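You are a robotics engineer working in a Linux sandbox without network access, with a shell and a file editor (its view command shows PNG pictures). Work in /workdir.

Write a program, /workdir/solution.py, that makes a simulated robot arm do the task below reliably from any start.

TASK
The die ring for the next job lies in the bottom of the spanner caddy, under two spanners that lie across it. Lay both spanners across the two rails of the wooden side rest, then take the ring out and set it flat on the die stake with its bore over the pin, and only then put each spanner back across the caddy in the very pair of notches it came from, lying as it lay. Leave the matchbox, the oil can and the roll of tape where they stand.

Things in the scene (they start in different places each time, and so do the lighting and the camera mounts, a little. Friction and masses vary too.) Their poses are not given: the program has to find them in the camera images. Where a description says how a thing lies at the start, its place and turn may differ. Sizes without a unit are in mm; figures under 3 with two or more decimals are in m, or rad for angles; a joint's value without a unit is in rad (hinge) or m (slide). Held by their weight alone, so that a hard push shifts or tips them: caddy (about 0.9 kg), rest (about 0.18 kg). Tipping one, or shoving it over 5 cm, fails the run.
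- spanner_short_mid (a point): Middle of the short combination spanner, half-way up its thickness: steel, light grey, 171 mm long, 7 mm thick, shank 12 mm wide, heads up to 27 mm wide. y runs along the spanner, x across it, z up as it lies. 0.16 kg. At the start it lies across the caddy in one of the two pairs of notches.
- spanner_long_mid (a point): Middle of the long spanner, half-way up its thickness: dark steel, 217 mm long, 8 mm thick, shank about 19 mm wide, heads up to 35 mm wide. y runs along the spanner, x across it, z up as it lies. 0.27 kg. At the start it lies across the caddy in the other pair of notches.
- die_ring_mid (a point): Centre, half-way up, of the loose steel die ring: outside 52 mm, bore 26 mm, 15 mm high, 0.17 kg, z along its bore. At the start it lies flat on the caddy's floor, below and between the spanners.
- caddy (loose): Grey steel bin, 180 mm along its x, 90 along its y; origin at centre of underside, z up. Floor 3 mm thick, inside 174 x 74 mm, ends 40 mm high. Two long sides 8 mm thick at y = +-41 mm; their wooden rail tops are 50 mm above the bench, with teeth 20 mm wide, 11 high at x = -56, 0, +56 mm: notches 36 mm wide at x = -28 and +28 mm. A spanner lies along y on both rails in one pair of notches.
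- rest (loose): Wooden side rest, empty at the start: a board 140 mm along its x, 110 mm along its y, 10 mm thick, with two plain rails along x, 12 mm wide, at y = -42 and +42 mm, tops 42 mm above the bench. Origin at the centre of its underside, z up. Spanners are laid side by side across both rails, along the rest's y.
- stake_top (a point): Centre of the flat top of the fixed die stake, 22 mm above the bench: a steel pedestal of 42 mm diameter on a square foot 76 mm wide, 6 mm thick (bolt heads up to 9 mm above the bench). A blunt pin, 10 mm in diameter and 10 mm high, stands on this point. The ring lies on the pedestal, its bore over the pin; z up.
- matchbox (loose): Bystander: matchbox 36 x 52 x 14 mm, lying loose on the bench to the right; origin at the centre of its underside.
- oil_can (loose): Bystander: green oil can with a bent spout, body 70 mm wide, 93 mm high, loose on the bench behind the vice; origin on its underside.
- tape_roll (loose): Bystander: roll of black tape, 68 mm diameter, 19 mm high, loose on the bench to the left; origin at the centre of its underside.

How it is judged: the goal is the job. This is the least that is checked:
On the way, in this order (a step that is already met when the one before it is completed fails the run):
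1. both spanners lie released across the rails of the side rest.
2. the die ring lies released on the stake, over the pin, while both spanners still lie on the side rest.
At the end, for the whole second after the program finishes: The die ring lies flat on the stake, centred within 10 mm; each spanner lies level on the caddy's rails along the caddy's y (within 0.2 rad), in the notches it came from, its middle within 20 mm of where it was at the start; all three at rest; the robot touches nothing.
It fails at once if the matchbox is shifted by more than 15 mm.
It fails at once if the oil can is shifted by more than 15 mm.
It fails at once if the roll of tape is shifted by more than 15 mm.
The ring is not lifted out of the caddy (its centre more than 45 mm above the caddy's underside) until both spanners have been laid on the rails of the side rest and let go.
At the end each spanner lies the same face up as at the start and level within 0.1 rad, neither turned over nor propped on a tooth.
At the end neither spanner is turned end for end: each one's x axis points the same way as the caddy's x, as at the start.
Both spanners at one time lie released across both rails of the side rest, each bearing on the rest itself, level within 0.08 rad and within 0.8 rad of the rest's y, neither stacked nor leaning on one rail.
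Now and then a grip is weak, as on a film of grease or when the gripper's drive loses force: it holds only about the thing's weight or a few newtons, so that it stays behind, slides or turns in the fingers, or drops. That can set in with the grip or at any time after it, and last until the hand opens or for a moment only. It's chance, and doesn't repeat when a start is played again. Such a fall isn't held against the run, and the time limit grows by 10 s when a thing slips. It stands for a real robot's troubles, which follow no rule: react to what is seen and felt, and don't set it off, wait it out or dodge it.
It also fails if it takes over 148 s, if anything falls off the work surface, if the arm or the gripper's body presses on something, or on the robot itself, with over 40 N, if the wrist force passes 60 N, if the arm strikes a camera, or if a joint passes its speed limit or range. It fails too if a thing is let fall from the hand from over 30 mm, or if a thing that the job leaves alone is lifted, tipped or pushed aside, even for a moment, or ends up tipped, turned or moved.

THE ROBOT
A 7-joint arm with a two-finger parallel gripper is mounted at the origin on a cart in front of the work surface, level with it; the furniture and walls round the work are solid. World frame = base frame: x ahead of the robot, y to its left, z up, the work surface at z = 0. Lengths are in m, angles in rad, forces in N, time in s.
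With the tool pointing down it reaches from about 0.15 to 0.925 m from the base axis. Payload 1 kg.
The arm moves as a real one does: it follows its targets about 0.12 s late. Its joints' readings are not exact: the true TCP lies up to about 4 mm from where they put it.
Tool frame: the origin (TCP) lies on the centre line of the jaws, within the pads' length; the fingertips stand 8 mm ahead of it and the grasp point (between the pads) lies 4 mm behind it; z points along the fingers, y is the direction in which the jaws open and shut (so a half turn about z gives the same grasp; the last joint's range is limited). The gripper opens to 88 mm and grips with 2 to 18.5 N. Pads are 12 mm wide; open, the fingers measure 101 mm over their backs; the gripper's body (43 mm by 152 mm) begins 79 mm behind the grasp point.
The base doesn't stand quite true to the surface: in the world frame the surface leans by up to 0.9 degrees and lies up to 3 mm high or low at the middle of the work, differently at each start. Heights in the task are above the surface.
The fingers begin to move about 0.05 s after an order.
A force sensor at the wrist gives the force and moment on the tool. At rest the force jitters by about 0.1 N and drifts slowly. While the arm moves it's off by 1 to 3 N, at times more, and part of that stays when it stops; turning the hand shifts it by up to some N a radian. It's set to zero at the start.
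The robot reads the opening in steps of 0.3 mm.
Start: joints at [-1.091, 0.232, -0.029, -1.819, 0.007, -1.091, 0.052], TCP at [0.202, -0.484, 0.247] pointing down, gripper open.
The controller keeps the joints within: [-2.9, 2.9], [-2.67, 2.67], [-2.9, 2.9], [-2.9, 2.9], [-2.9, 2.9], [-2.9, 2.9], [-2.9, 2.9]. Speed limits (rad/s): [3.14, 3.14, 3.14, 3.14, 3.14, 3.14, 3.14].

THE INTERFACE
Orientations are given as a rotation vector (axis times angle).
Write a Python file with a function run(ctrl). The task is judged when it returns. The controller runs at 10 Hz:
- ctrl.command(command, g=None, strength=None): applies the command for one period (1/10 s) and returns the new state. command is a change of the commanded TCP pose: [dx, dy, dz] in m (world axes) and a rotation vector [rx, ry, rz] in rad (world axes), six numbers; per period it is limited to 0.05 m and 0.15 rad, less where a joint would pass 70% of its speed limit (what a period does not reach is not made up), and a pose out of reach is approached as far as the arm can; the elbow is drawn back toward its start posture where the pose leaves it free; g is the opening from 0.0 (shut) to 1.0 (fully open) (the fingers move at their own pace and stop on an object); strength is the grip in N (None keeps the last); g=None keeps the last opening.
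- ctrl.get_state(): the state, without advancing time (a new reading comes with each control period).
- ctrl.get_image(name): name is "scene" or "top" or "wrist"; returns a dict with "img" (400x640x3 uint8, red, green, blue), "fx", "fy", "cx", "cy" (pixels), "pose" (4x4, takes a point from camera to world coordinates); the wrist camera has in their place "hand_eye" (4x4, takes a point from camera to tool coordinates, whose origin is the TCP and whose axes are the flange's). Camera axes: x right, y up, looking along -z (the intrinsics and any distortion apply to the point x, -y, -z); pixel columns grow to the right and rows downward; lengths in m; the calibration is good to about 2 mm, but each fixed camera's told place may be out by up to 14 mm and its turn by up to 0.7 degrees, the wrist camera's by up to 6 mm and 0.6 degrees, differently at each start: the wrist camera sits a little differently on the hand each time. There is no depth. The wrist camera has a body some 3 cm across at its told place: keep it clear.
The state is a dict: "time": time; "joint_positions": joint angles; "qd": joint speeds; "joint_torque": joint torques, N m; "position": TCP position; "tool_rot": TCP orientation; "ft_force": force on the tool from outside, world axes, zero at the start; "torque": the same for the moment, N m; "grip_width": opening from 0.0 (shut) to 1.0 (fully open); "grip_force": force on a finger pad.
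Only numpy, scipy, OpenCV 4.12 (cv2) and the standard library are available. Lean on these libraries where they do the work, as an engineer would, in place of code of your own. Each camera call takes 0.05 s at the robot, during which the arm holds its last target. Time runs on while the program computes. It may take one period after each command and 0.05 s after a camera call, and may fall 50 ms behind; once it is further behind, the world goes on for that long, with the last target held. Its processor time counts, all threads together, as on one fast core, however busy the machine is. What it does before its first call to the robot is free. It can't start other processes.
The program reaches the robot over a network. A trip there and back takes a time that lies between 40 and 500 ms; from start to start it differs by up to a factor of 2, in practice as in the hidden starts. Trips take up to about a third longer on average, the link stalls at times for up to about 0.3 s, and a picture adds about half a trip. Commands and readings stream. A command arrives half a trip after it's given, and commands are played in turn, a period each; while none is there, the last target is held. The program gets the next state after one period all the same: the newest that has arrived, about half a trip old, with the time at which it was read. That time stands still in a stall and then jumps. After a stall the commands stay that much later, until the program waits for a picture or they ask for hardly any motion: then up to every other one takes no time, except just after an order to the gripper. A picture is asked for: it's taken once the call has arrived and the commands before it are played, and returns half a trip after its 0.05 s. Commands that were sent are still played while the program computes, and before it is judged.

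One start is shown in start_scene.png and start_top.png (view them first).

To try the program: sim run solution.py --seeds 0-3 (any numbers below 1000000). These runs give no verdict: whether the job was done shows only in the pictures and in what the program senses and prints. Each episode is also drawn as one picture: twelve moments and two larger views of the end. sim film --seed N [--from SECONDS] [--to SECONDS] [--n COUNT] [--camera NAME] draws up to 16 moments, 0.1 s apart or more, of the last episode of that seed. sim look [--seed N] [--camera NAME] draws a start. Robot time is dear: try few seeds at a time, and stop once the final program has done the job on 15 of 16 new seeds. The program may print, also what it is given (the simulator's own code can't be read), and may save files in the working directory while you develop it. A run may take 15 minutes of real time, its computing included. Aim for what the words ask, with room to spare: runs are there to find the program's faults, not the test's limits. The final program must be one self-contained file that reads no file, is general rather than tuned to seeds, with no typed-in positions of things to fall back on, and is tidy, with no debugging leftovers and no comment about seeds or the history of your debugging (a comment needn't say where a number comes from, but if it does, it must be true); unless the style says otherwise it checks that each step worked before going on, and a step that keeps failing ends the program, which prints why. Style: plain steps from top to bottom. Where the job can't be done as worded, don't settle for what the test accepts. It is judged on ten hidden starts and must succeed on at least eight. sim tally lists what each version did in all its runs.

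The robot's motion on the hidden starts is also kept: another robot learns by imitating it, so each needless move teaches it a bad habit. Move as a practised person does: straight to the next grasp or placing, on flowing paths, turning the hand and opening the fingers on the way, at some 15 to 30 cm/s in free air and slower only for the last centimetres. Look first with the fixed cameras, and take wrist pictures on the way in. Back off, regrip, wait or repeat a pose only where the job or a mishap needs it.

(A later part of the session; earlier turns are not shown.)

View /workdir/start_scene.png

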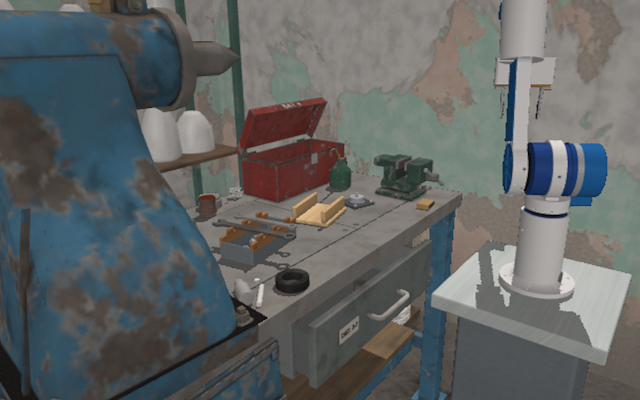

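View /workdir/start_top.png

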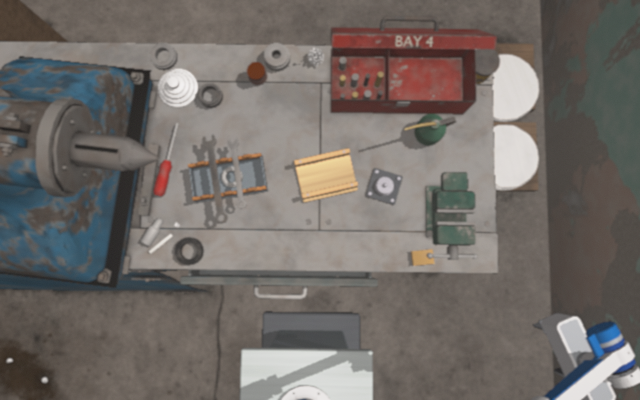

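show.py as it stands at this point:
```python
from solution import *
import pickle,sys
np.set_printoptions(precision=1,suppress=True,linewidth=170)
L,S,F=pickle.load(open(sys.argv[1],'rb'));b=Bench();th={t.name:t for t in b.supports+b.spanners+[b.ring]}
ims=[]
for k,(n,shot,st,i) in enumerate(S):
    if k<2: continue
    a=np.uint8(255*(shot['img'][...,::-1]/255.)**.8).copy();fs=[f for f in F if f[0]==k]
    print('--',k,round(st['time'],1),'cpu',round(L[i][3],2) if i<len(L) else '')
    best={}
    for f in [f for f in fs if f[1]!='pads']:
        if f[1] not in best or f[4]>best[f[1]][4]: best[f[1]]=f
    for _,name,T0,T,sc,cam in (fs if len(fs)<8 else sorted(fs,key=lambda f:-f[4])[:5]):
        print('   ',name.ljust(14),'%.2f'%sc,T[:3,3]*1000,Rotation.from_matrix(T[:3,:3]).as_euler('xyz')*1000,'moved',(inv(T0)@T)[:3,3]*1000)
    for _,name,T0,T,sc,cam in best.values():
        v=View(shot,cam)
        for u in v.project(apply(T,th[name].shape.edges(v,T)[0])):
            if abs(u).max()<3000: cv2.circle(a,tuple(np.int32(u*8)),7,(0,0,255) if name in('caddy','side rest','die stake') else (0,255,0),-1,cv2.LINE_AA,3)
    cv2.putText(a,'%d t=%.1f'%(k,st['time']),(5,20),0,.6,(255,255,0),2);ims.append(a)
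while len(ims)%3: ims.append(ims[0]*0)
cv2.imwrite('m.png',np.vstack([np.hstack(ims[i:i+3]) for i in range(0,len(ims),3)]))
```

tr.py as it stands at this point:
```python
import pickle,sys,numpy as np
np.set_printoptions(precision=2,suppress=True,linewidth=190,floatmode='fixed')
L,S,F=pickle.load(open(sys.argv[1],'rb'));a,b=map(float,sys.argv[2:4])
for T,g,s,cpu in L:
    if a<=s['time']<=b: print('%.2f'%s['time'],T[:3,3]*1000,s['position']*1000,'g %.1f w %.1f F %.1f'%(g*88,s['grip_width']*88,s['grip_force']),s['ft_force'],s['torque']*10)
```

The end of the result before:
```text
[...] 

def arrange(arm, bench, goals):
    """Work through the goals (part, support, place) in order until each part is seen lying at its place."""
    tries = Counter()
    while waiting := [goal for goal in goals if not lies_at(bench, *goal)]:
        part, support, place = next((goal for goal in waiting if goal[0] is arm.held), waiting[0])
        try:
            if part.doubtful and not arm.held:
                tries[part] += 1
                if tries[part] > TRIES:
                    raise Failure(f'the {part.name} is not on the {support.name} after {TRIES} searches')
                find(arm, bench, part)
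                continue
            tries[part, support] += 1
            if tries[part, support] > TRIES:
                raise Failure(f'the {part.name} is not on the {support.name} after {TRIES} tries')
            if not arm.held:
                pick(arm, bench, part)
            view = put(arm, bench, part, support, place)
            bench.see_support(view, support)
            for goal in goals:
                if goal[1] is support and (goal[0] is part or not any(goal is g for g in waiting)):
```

```bash
cd /workdir; cat > tile.py <<'E'
import cv2,numpy as np,sys
out=[]
for f,a,b in zip(sys.argv[1::3],sys.argv[2::3],sys.argv[3::3]):
    A=cv2.imread(f);t=[A[i//3*400:i//3*400+400,i%3*640:i%3*640+640] for i in range(A.shape[0]//400*3)];out+=t[int(a)-2:int(b)-1]
t=[cv2.resize(x,None,fx=.75,fy=.75,interpolation=cv2.INTER_AREA) for x in out];t+=[t[0]*0]*(-len(t)%4)
cv2.imwrite('m.png',np.vstack([np.hstack(t[i:i+4]) for i in range(0,len(t),4)]))
E
python3 show.py d/r_f_917_176.pkl | cut -c1-100| sed -n '/^-- 16/,$p'; cp m.png a.png; python3 show.py d/r_f_641_143.pkl | cut -c1-100| sed -n '/^-- 11/,$p'; cp m.png b.png; python3 show.py d/r_f_735_397.pkl | cut -c1-100| sed -n '/^-- 15/,$p'; cp m.png c.png; python3 tile.py a.png 16 25 b.png 12 16 c.png 15 21; python3 tr.py d/r_f_641_143.pkl 34.5 36.2
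```

View /workdir/m.png

```text
-- 16 43.5 cpu 0.08
    die stake      0.81 [447.4 -95.8  -1.1] [  -0.2    0.  -505. ] moved [-0.2 -0.4  0.1]
    die ring       0.97 [445.6 -96.9  28.7] [  -0.9    0.1 -505. ] moved [0.  0.1 0.4]
-- 17 48.5 cpu 0.11
    caddy          0.73 [566.4 -56.7  -1.5] [   -0.7     0.  -1395.7] moved [ 0.4 -0.3  0.4]
-- 18 49.4 cpu 1.41
    long spanner   0.38 [640.3  17.2   9.1] [  -99.1   -18.  -1824. ] moved [0.2 0.7 1.2]
    long spanner   0.36 [645.7  17.4   4. ] [  -30.1    -0.8 -1849. ] moved [0.2 0.2 0.1]
    long spanner   0.30 [512.4  30.2  -3.4] [   16.9    13.7 -1366.2] moved [-0.3  0.3 -0.8]
    long spanner   0.29 [619.2  21.   20. ] [ -466.6     4.8 -1744. ] moved [ 0.1 -0.5  1.2]
    long spanner   0.27 [511.4  29.4   1.9] [    0.3     0.  -1368.6] moved [-0.   0.9 -0. ]
-- 19 51.3 cpu 1.99
    long spanner   0.29 [ 436.9 -170.1    4.8] [  17.9  -10.6 -534.1] moved [0.1 1.1 0.3]
    long spanner   0.28 [ 434.5 -166.6   26.3] [-226.2   -0.2 -570. ] moved [ 0.1  1.7 -1.5]
    long spanner   0.28 [ 464.7 -153.    12.6] [ -66.   -43.2 -546.7] moved [-0.3 -0.5 -0.1]
    long spanner   0.27 [ 465.  -153.6    9.1] [  -6.8  -26.8 -537.1] moved [ 0.7 -0.4 -1.1]
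    long spanner   0.25 [ 435.1 -167.     9.6] [  65.8    0.5 -576.9] moved [ 0.1 -0.1 -0. ]
-- 20 53.9 cpu 1.67
    long spanner   0.44 [653.6  16.    3.5] [  -26.9     0.2 -1866.9] moved [ 0.4  1.  -0.3]
    long spanner   0.39 [655.6  15.8   1.8] [   10.3   -35.6 -1879.4] moved [ 0.3 -0.3 -1.1]
    long spanner   0.37 [658.   20.9  29.8] [  -26.5    54.3 -1873.4] moved [-0.1 -0.  -1.6]
    long spanner   0.32 [655.5  18.1   0.6] [    0.5    -0.  -1906.7] moved [ 1.   0.5 -0.1]
    long spanner   0.29 [645.1  14.6  12.7] [  272.7    10.6 -1989.6] moved [ 0.2  0.5 -0.8]
-- 21 56.2 cpu 2.11
    long spanner   0.75 [707.3   4.7  -9.7] [   30.6   -11.6 -1867. ] moved [-1.6  1.7 -5.2]
    long spanner   0.74 [704.4   1.4   2.3] [   -7.2    34.2 -1856.4] moved [-2.4  1.6 -8.2]
    long spanner   0.74 [704.7   2.    0.5] [    0.1     0.1 -1855.3] moved [-0.   0.2 -0.1]
    long spanner   0.74 [705.    1.5   0.6] [    0.4     0.1 -1861.2] moved [-0.2  0.8 -0.1]
    long spanner   0.74 [705.    2.2   0.4] [   -0.1     0.1 -1853.3] moved [ 0.6 -0.5 -0.2]
-- 22 62.7 cpu 0.22
    caddy          0.06 [558.6 -63.    4.6] [    0.3    -0.4 -1325.1] moved [-1.1  0.   0.1]
    caddy          0.09 [527.3 -55.7   1.4] [   -0.      0.1 -1323.4] moved [ 0.2  0.5 -0.1]
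-- 23 65.8 cpu 0.29
    caddy          0.05 [556.8 -63.9  -9.7] [    0.1    -0.1 -1341. ] moved [-0.6 -0.1  0.9]
    caddy          0.07 [545.  -98.6  -5.5] [    0.3     0.1 -1411.3] moved [ 0.6 -0.2 -1. ]
    long spanner   0.75 [560.  -84.8  52.5] [   -0.7     0.  -1398.3] moved [-0.2 -0.2  0.1]
-- 24 71.0 cpu 0.27
    caddy          0.09 [556.7 -71.4  -2. ] [   -0.2     0.1 -1326.9] moved [ 0.7 -0.4 -0.5]
    caddy          0.10 [526.5 -68.8  -7.7] [   -0.3     0.  -1378.8] moved [-0.   0.  -0.2]
    long spanner   0.84 [558.5 -86.7  52.5] [   -1.1    -0.  -1367.3] moved [-0.1  0.2 -0. ]
-- 25 72.0 cpu 1.95
    short spanner  0.66 [572.5  26.5   1.4] [   21.8   -55.6 -1788.2] moved [ 0.8 -0.7  3.5]
    short spanner  0.66 [571.1  25.2  10.4] [  -68.1   -49.5 -1768.5] moved [-0.  -0.1 -1.5]
    short spanner  0.63 [571.7  26.5   4.8] [    0.     -0.1 -1789. ] moved [ 0.7  0.2 -0.2]
    short spanner  0.63 [571.7  26.5   4.8] [    0.     -0.1 -1789.2] moved [ 0.4  0.3 -0.1]
    short spanner  0.41 [514.4 -89.3   5.6] [  165.9   -52.5 -1364.9] moved [0.1 0.3 1.7]
-- 26 77.7 cpu 0.5
    caddy          0.06 [561.9 -46.    7. ] [   -0.2    -0.3 -1298.3] moved [-1.4 -1.4  2.5]
    caddy          0.08 [576.6 -96.1   0.9] [   -0.2     0.1 -1322.1] moved [ 0.7  0.2 -0.6]
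    short spanner  0.63 [572.6  25.6   4.7] [   -0.4     0.  -1777.7] moved [-0.1  1.1 -0.1]
-- 27 82.3 cpu 0.3
    caddy          0.11 [563.1 -52.5  -1.1] [   -0.      0.1 -1327.7] moved [ 0.2 -0.   0.4]
    caddy          0.11 [563.1 -52.5  -1.1] [   -0.      0.1 -1327.7] moved [ 0.2 -0.   0.4]
-- 28 84.6 cpu 0.28
    caddy          0.07 [575.1 -50.2   3.2] [    0.2     0.1 -1319.7] moved [ 0.1 -0.8 -1.2]
    caddy          0.11 [546.7 -84.4   1.8] [   -0.4     0.  -1346. ] moved [-0.   0.2  0.4]
    long spanner   0.92 [595.2 -76.4  52.4] [   -1.2    -0.1 -1311.5] moved [-0.  -0.  -0.1]
    short spanner  0.70 [559.3 -25.3  51.9] [   -0.6    -0.1 -1535.4] moved [-0.   0.5 -0. ]
-- 29 87.2 cpu 0.25
    caddy          0.08 [576.  -43.4   8. ] [   -0.1    -0.  -1322.8] moved [ 0.6 -0.6  0.6]
    caddy          0.10 [540.4 -67.  -11.6] [    0.1    -0.1 -1346. ] moved [ 0.6 -0.4 -1. ]
-- 30 89.7 cpu 0.3
    caddy          0.04 [565.2 -51.6  -2.2] [   -0.1     0.  -1321.7] moved [ 0.8  0.  -0.7]
    caddy          0.06 [531.2 -67.8  -7. ] [   -0.2     0.1 -1445.7] moved [0.8 0.4 0.5]
    long spanner   0.74 [579.8 -82.7  52.5] [   -1.1    -0.  -1438. ] moved [-0.3 -0.3  0.1]
-- 31 92.1 cpu 0.18
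    caddy          0.06 [579.4 -60.4  -7.1] [   -0.1     0.  -1317.1] moved [-0.   0.3  0.4]
    caddy          0.08 [531.7 -69.6  -1.6] [   -0.      0.  -1434.6] moved [ 0.6  0.2 -0. ]
-- 32 94.4 cpu 0.22
    caddy          0.05 [557.5 -54.9 -10.4] [   -0.     -0.  -1314.5] moved [0.7 0.2 0.2]
    caddy          0.08 [533.9 -70.   -4.2] [    0.2    -0.  -1413.2] moved [ 0.5 -0.1  0.4]
    long spanner   0.76 [568.3 -84.2  52.5] [   -1.5     0.  -1412.3] moved [-0.3  1.   0. ]
-- 33 96.8 cpu 0.25
    caddy          0.04 [559.3 -60.6   4.7] [    0.2    -0.  -1463.8] moved [-0.4  0.4  0.2]
    caddy          0.09 [587.7 -79.    2. ] [   -0.1    -0.  -1347.7] moved [-0.2 -0.   0.6]
-- 34 99.2 cpu 
    caddy          0.06 [581.4 -66.7   6.9] [    0.3     0.1 -1357.1] moved [ 0.5 -0.  -0.6]
    caddy          0.08 [586.9 -81.3   4.3] [   -0.1    -0.1 -1338.8] moved [-0.2 -0.6 -0.2]
    long spanner   0.83 [567.8 -86.2  52.4] [   -1.4    -0.1 -1373.1] moved [ 0.   0.2 -0.1]
    short spanner  0.73 [563.4 -28.1  52. ] [   -0.6     0.  -1408.3] moved [-0.2  1.1  0. ]
-- 11 27.8 cpu 0.33
    caddy          0.70 [526.6 -46.   -0.9] [    1.9     1.3 -1362.9] moved [0.2 0.  0.6]
    die ring       0.84 [524.8 -39.8   9.6] [    0.4     0.  -1364.1] moved [0.3 0.4 0.1]
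-- 12 32.1 cpu 0.06
    die stake      0.94 [507.7 120.2  -1.3] [ -1.5   0.6 138.1] moved [-0.1 -0.1 -0.2]
-- 13 33.0 cpu 1.24
    pads           0.93 [530.2   6.1   9.7] [    0.4    -0.  -1382.9] moved [2.7 0.1 0.2]
    pads           0.93 [530.3   6.    9.7] [    0.4    -0.  -1342.9] moved [-0.2 -0.1  0.1]
    pads           0.93 [530.3   6.    9.7] [    0.4    -0.  -1362.9] moved [-0.5  0.3  0.1]
    pads           0.93 [530.3   6.    9.7] [    0.4    -0.  -1362.9] moved [-0.5  0.1  0.1]
    pads           0.92 [530.2   6.1  10.3] [   18.4    -4.4 -1362.9] moved [-0.7 -0.5  2.7]
-- 14 37.0 cpu 0.32
    caddy          0.73 [524.1 -47.1  -1.9] [    5.8     0.2 -1413. ] moved [-0.4  0.3 -1. ]
    die ring       0.87 [529.4   4.8   9.8] [    0.2    -0.  -1362.9] moved [0.1 1.  0.1]
-- 15 40.0 cpu 0.35
    caddy          0.73 [521.6 -47.6  -1.9] [    6.      0.4 -1455.2] moved [ 0.1  0.3 -0. ]
    die ring       0.89 [529.1   4.    9.9] [    0.2     0.  -1413. ] moved [-0.3 -0.5  0.1]
-- 15 38.9 cpu 0.08
    die stake      0.87 [ 438.6 -126.1   -3.4] [  1.   -2.1 446.2] moved [-0.5  0.5  1.5]
-- 16 41.4 cpu 0.09
    die stake      0.77 [ 438.8 -125.6   -3.3] [ -0.1  -0.4 445.7] moved [0.4 0.4 0.1]
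    die ring       0.91 [ 437.5 -126.5   26.4] [ -0.1  -0.4 445.7] moved [ 0.5 -0.3  0.2]
-- 17 46.0 cpu 0.09
    caddy          0.77 [570.2   3.6  -5.1] [    6.6     0.6 -1454. ] moved [-0.4  0.5 -1. ]
-- 18 46.8 cpu 1.51
    short spanner  0.37 [596.4 -56.9  20.6] [ -122.9   -20.9 -1790.8] moved [ 0.1  1.6 -1.4]
    short spanner  0.34 [619.5 -80.5  10.1] [   20.4   -35.4 -1439.2] moved [-0.1  0.5  0.8]
    short spanner  0.33 [625.  -63.3  16.9] [ -181.5    -9.  -1791.7] moved [ 0.1  0.5 -0.3]
    short spanner  0.32 [620.1 -82.9   1.3] [    0.1    -0.  -1425.5] moved [ 0.7  0.2 -0. ]
    short spanner  0.32 [624.9 -72.2  33.5] [ -104.4     4.2 -1790.8] moved [ 0.   1.3 -2.6]
-- 19 48.8 cpu 1.43
    short spanner  0.22 [426.9 -23.6  20.8] [   -0.5    -0.1 -1644.2] moved [-0.2  0.   0.4]
    short spanner  0.21 [433.4 -25.2  33.9] [ -253.3   -12.8 -1613.9] moved [-0.1 -0.7  0.3]
    short spanner  0.21 [444.2 -22.7  35. ] [  233.7    -7.3 -1606.5] moved [ 0.4 -0.2 -1.3]
    short spanner  0.18 [440.  -19.6  65.2] [ -134.3    -7.5 -1619. ] moved [-0.4 -0.4  0.9]
    short spanner  0.18 [426.  -30.   -0.5] [    0.     -0.  -1564.9] moved [-0.4  0.2  0. ]
-- 20 50.9 cpu 1.71
    short spanner  0.43 [577.  -85.2  11.4] [  -79.7   -30.8 -1485.9] moved [-0.2  0.7 -0.8]
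    short spanner  0.40 [572.3 -87.5   7.1] [   13.7   -11.1 -1444.9] moved [-0.1 -0.2  0.8]
    short spanner  0.37 [570.3 -87.3   8. ] [  199.3   -39.9 -1382.4] moved [-0.4  0.6  0.3]
    short spanner  0.35 [567.8 -79.5  28.4] [   -0.4     0.  -1468.7] moved [-0.4 -0.1  0. ]
    short spanner  0.35 [584.  -49.   48.1] [  -87.1    53.6 -1805.8] moved [-0.   0.3 -1.2]
-- 21 53.3 cpu 1.77
    short spanner  0.40 [611.5 -64.9  -2.3] [  217.9   -40.7 -1730.2] moved [-0.2 -0.6 -0.7]
    short spanner  0.40 [596.1 -61.3  -0.1] [   41.4   -50.6 -1768.1] moved [-0.2  0.5  1.5]
    short spanner  0.39 [611.3 -66.5  -9.4] [  318.8   -44.4 -1710.9] moved [-0.5 -0.5  1.1]
    short spanner  0.38 [700.6 -24.4  58.4] [   79.9     4.9 -1578.4] moved [ 0.4 -0.1  1.1]
    short spanner  0.37 [596.2 -61.1   1.4] [    0.1    -0.1 -1771.5] moved [-0.2  0.   0. ]
-- 22 55.6 cpu 
    short spanner  0.34 [534.6  95.2  40.4] [ -122.     -1.  -1483.8] moved [ 0.2 -0.3 -0.4]
    short spanner  0.30 [562.2  94.1  24.2] [ -444.7   -59.7 -1545.5] moved [ 0.4  0.1 -0.2]
    short spanner  0.30 [552.8  92.1  20.6] [ -258.9    -7.7 -1487.9] moved [0.6 0.5 0.1]
    short spanner  0.30 [551.6  90.7  12.4] [ -497.6     7.5 -1395.1] moved [ 0.2 -1.2 -0.1]
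    short spanner  0.29 [554.1  96.6  36.5] [  174.4     6.  -1406.3] moved [-0.3 -0.8 -0.7]
34.59 [516.85   3.29  76.90] [515.34   1.43  82.04] g 72.0 w 72.2 F 0.0 [ 0.75 -0.13  0.21] [-0.10  0.33 -0.09]
34.69 [517.82   3.50  71.98] [516.62   2.65  76.96] g 72.0 w 72.2 F 0.0 [-0.28  0.29  0.46] [-0.04  0.61  0.06]
34.79 [518.80   3.70  67.06] [518.07   3.55  72.53] g 72.0 w 72.2 F 0.0 [-0.19 -0.51  0.26] [-0.11  0.66 -0.08]
34.89 [519.77   3.91  62.14] [519.66   3.80  67.84] g 72.0 w 72.2 F 0.0 [-0.01  0.58  0.51] [-0.28  0.62 -0.01]
34.99 [520.75   4.12  57.22] [521.09   3.92  62.91] g 72.0 w 72.2 F 0.0 [-0.31  0.17 -0.37] [-0.28  0.69  0.00]
35.09 [521.73   4.32  52.30] [521.73   3.98  57.62] g 72.0 w 72.2 F 0.0 [-0.17  0.38  0.22] [-0.15  0.59 -0.07]
35.19 [522.70   4.53  47.37] [522.35   4.05  52.38] g 72.0 w 72.2 F 0.0 [ 0.22 -0.16 -0.25] [-0.08  0.79 -0.10]
35.29 [523.68   4.73  42.45] [523.12   4.15  47.64] g 72.0 w 72.2 F 8.6 [-4.81  0.33 16.40] [7.20 5.85 2.15]
35.39 [524.66   4.94  37.53] [526.46   4.26  46.92] g 72.0 w 72.2 F 18.4 [-9.61  0.72 36.45] [17.33  8.81  4.28]
35.49 [524.54   4.88  38.35] [530.10   4.42  46.81] g 72.0 w 72.2 F 19.8 [-9.90  0.30 39.77] [18.37  8.28  4.46]
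35.59 [523.89   4.55  43.09] [530.32   4.44  47.02] g 72.0 w 72.2 F 14.2 [-6.50  0.47 28.22] [13.78  5.12  2.96]
35.69 [523.23   4.21  47.83] [529.95   4.57  47.98] g 72.0 w 72.2 F 2.8 [2.98 0.62 6.03] [ 3.64 -5.57 -1.13]
35.79 [523.12   4.15  48.64] [526.86   4.33  48.44] g 72.0 w 72.2 F 0.9 [2.04 0.39 1.88] [ 1.24 -2.61 -0.60]
35.89 [523.12   4.15  48.64] [524.57   3.97  48.41] g 72.0 w 72.2 F 0.8 [1.20 0.27 1.41] [ 1.27 -2.57 -0.60]
35.99 [523.12   4.15  48.64] [523.79   3.86  48.44] g 72.0 w 72.2 F 0.7 [1.35 0.34 1.40] [ 0.97 -2.39 -0.57]
36.09 [523.12   4.15  48.64] [523.27   3.76  48.46] g 72.0 w 72.2 F 0.6 [1.45 0.32 1.23] [ 0.96 -1.96 -0.62]
36.18 [522.97   4.12  49.41] [522.66   3.68  48.56] g 72.0 w 72.2 F 0.3 [0.98 0.29 0.79] [ 0.40 -0.96 -0.42]
```

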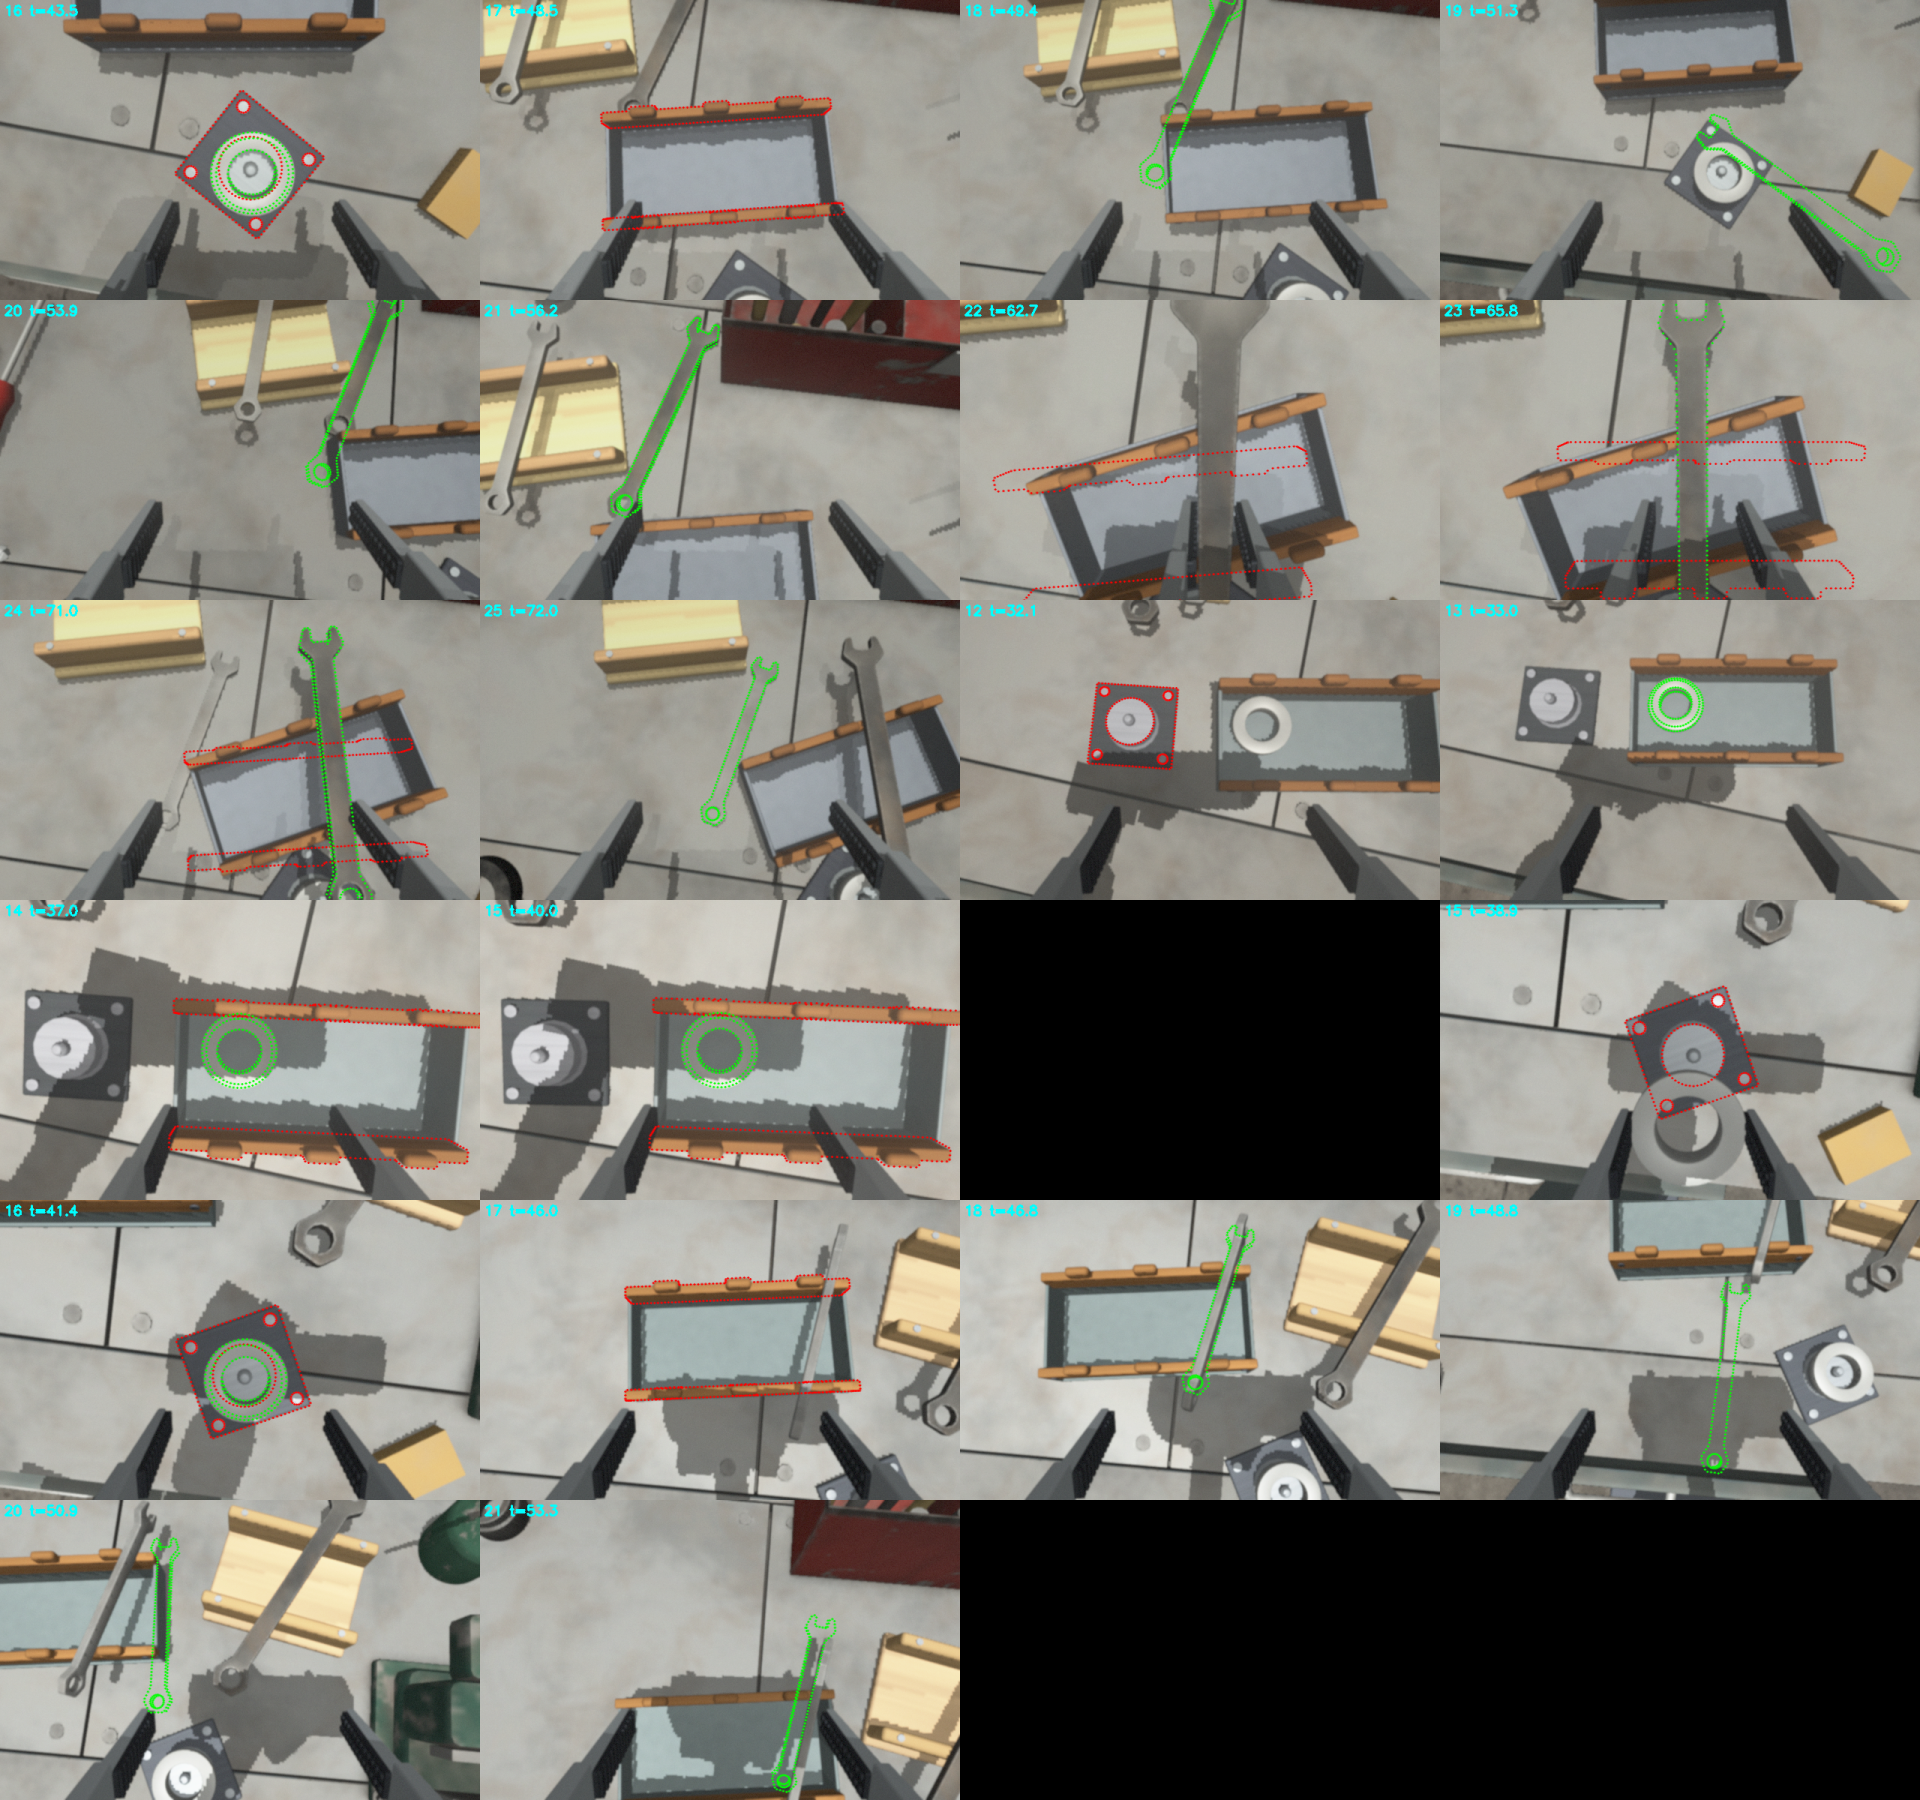

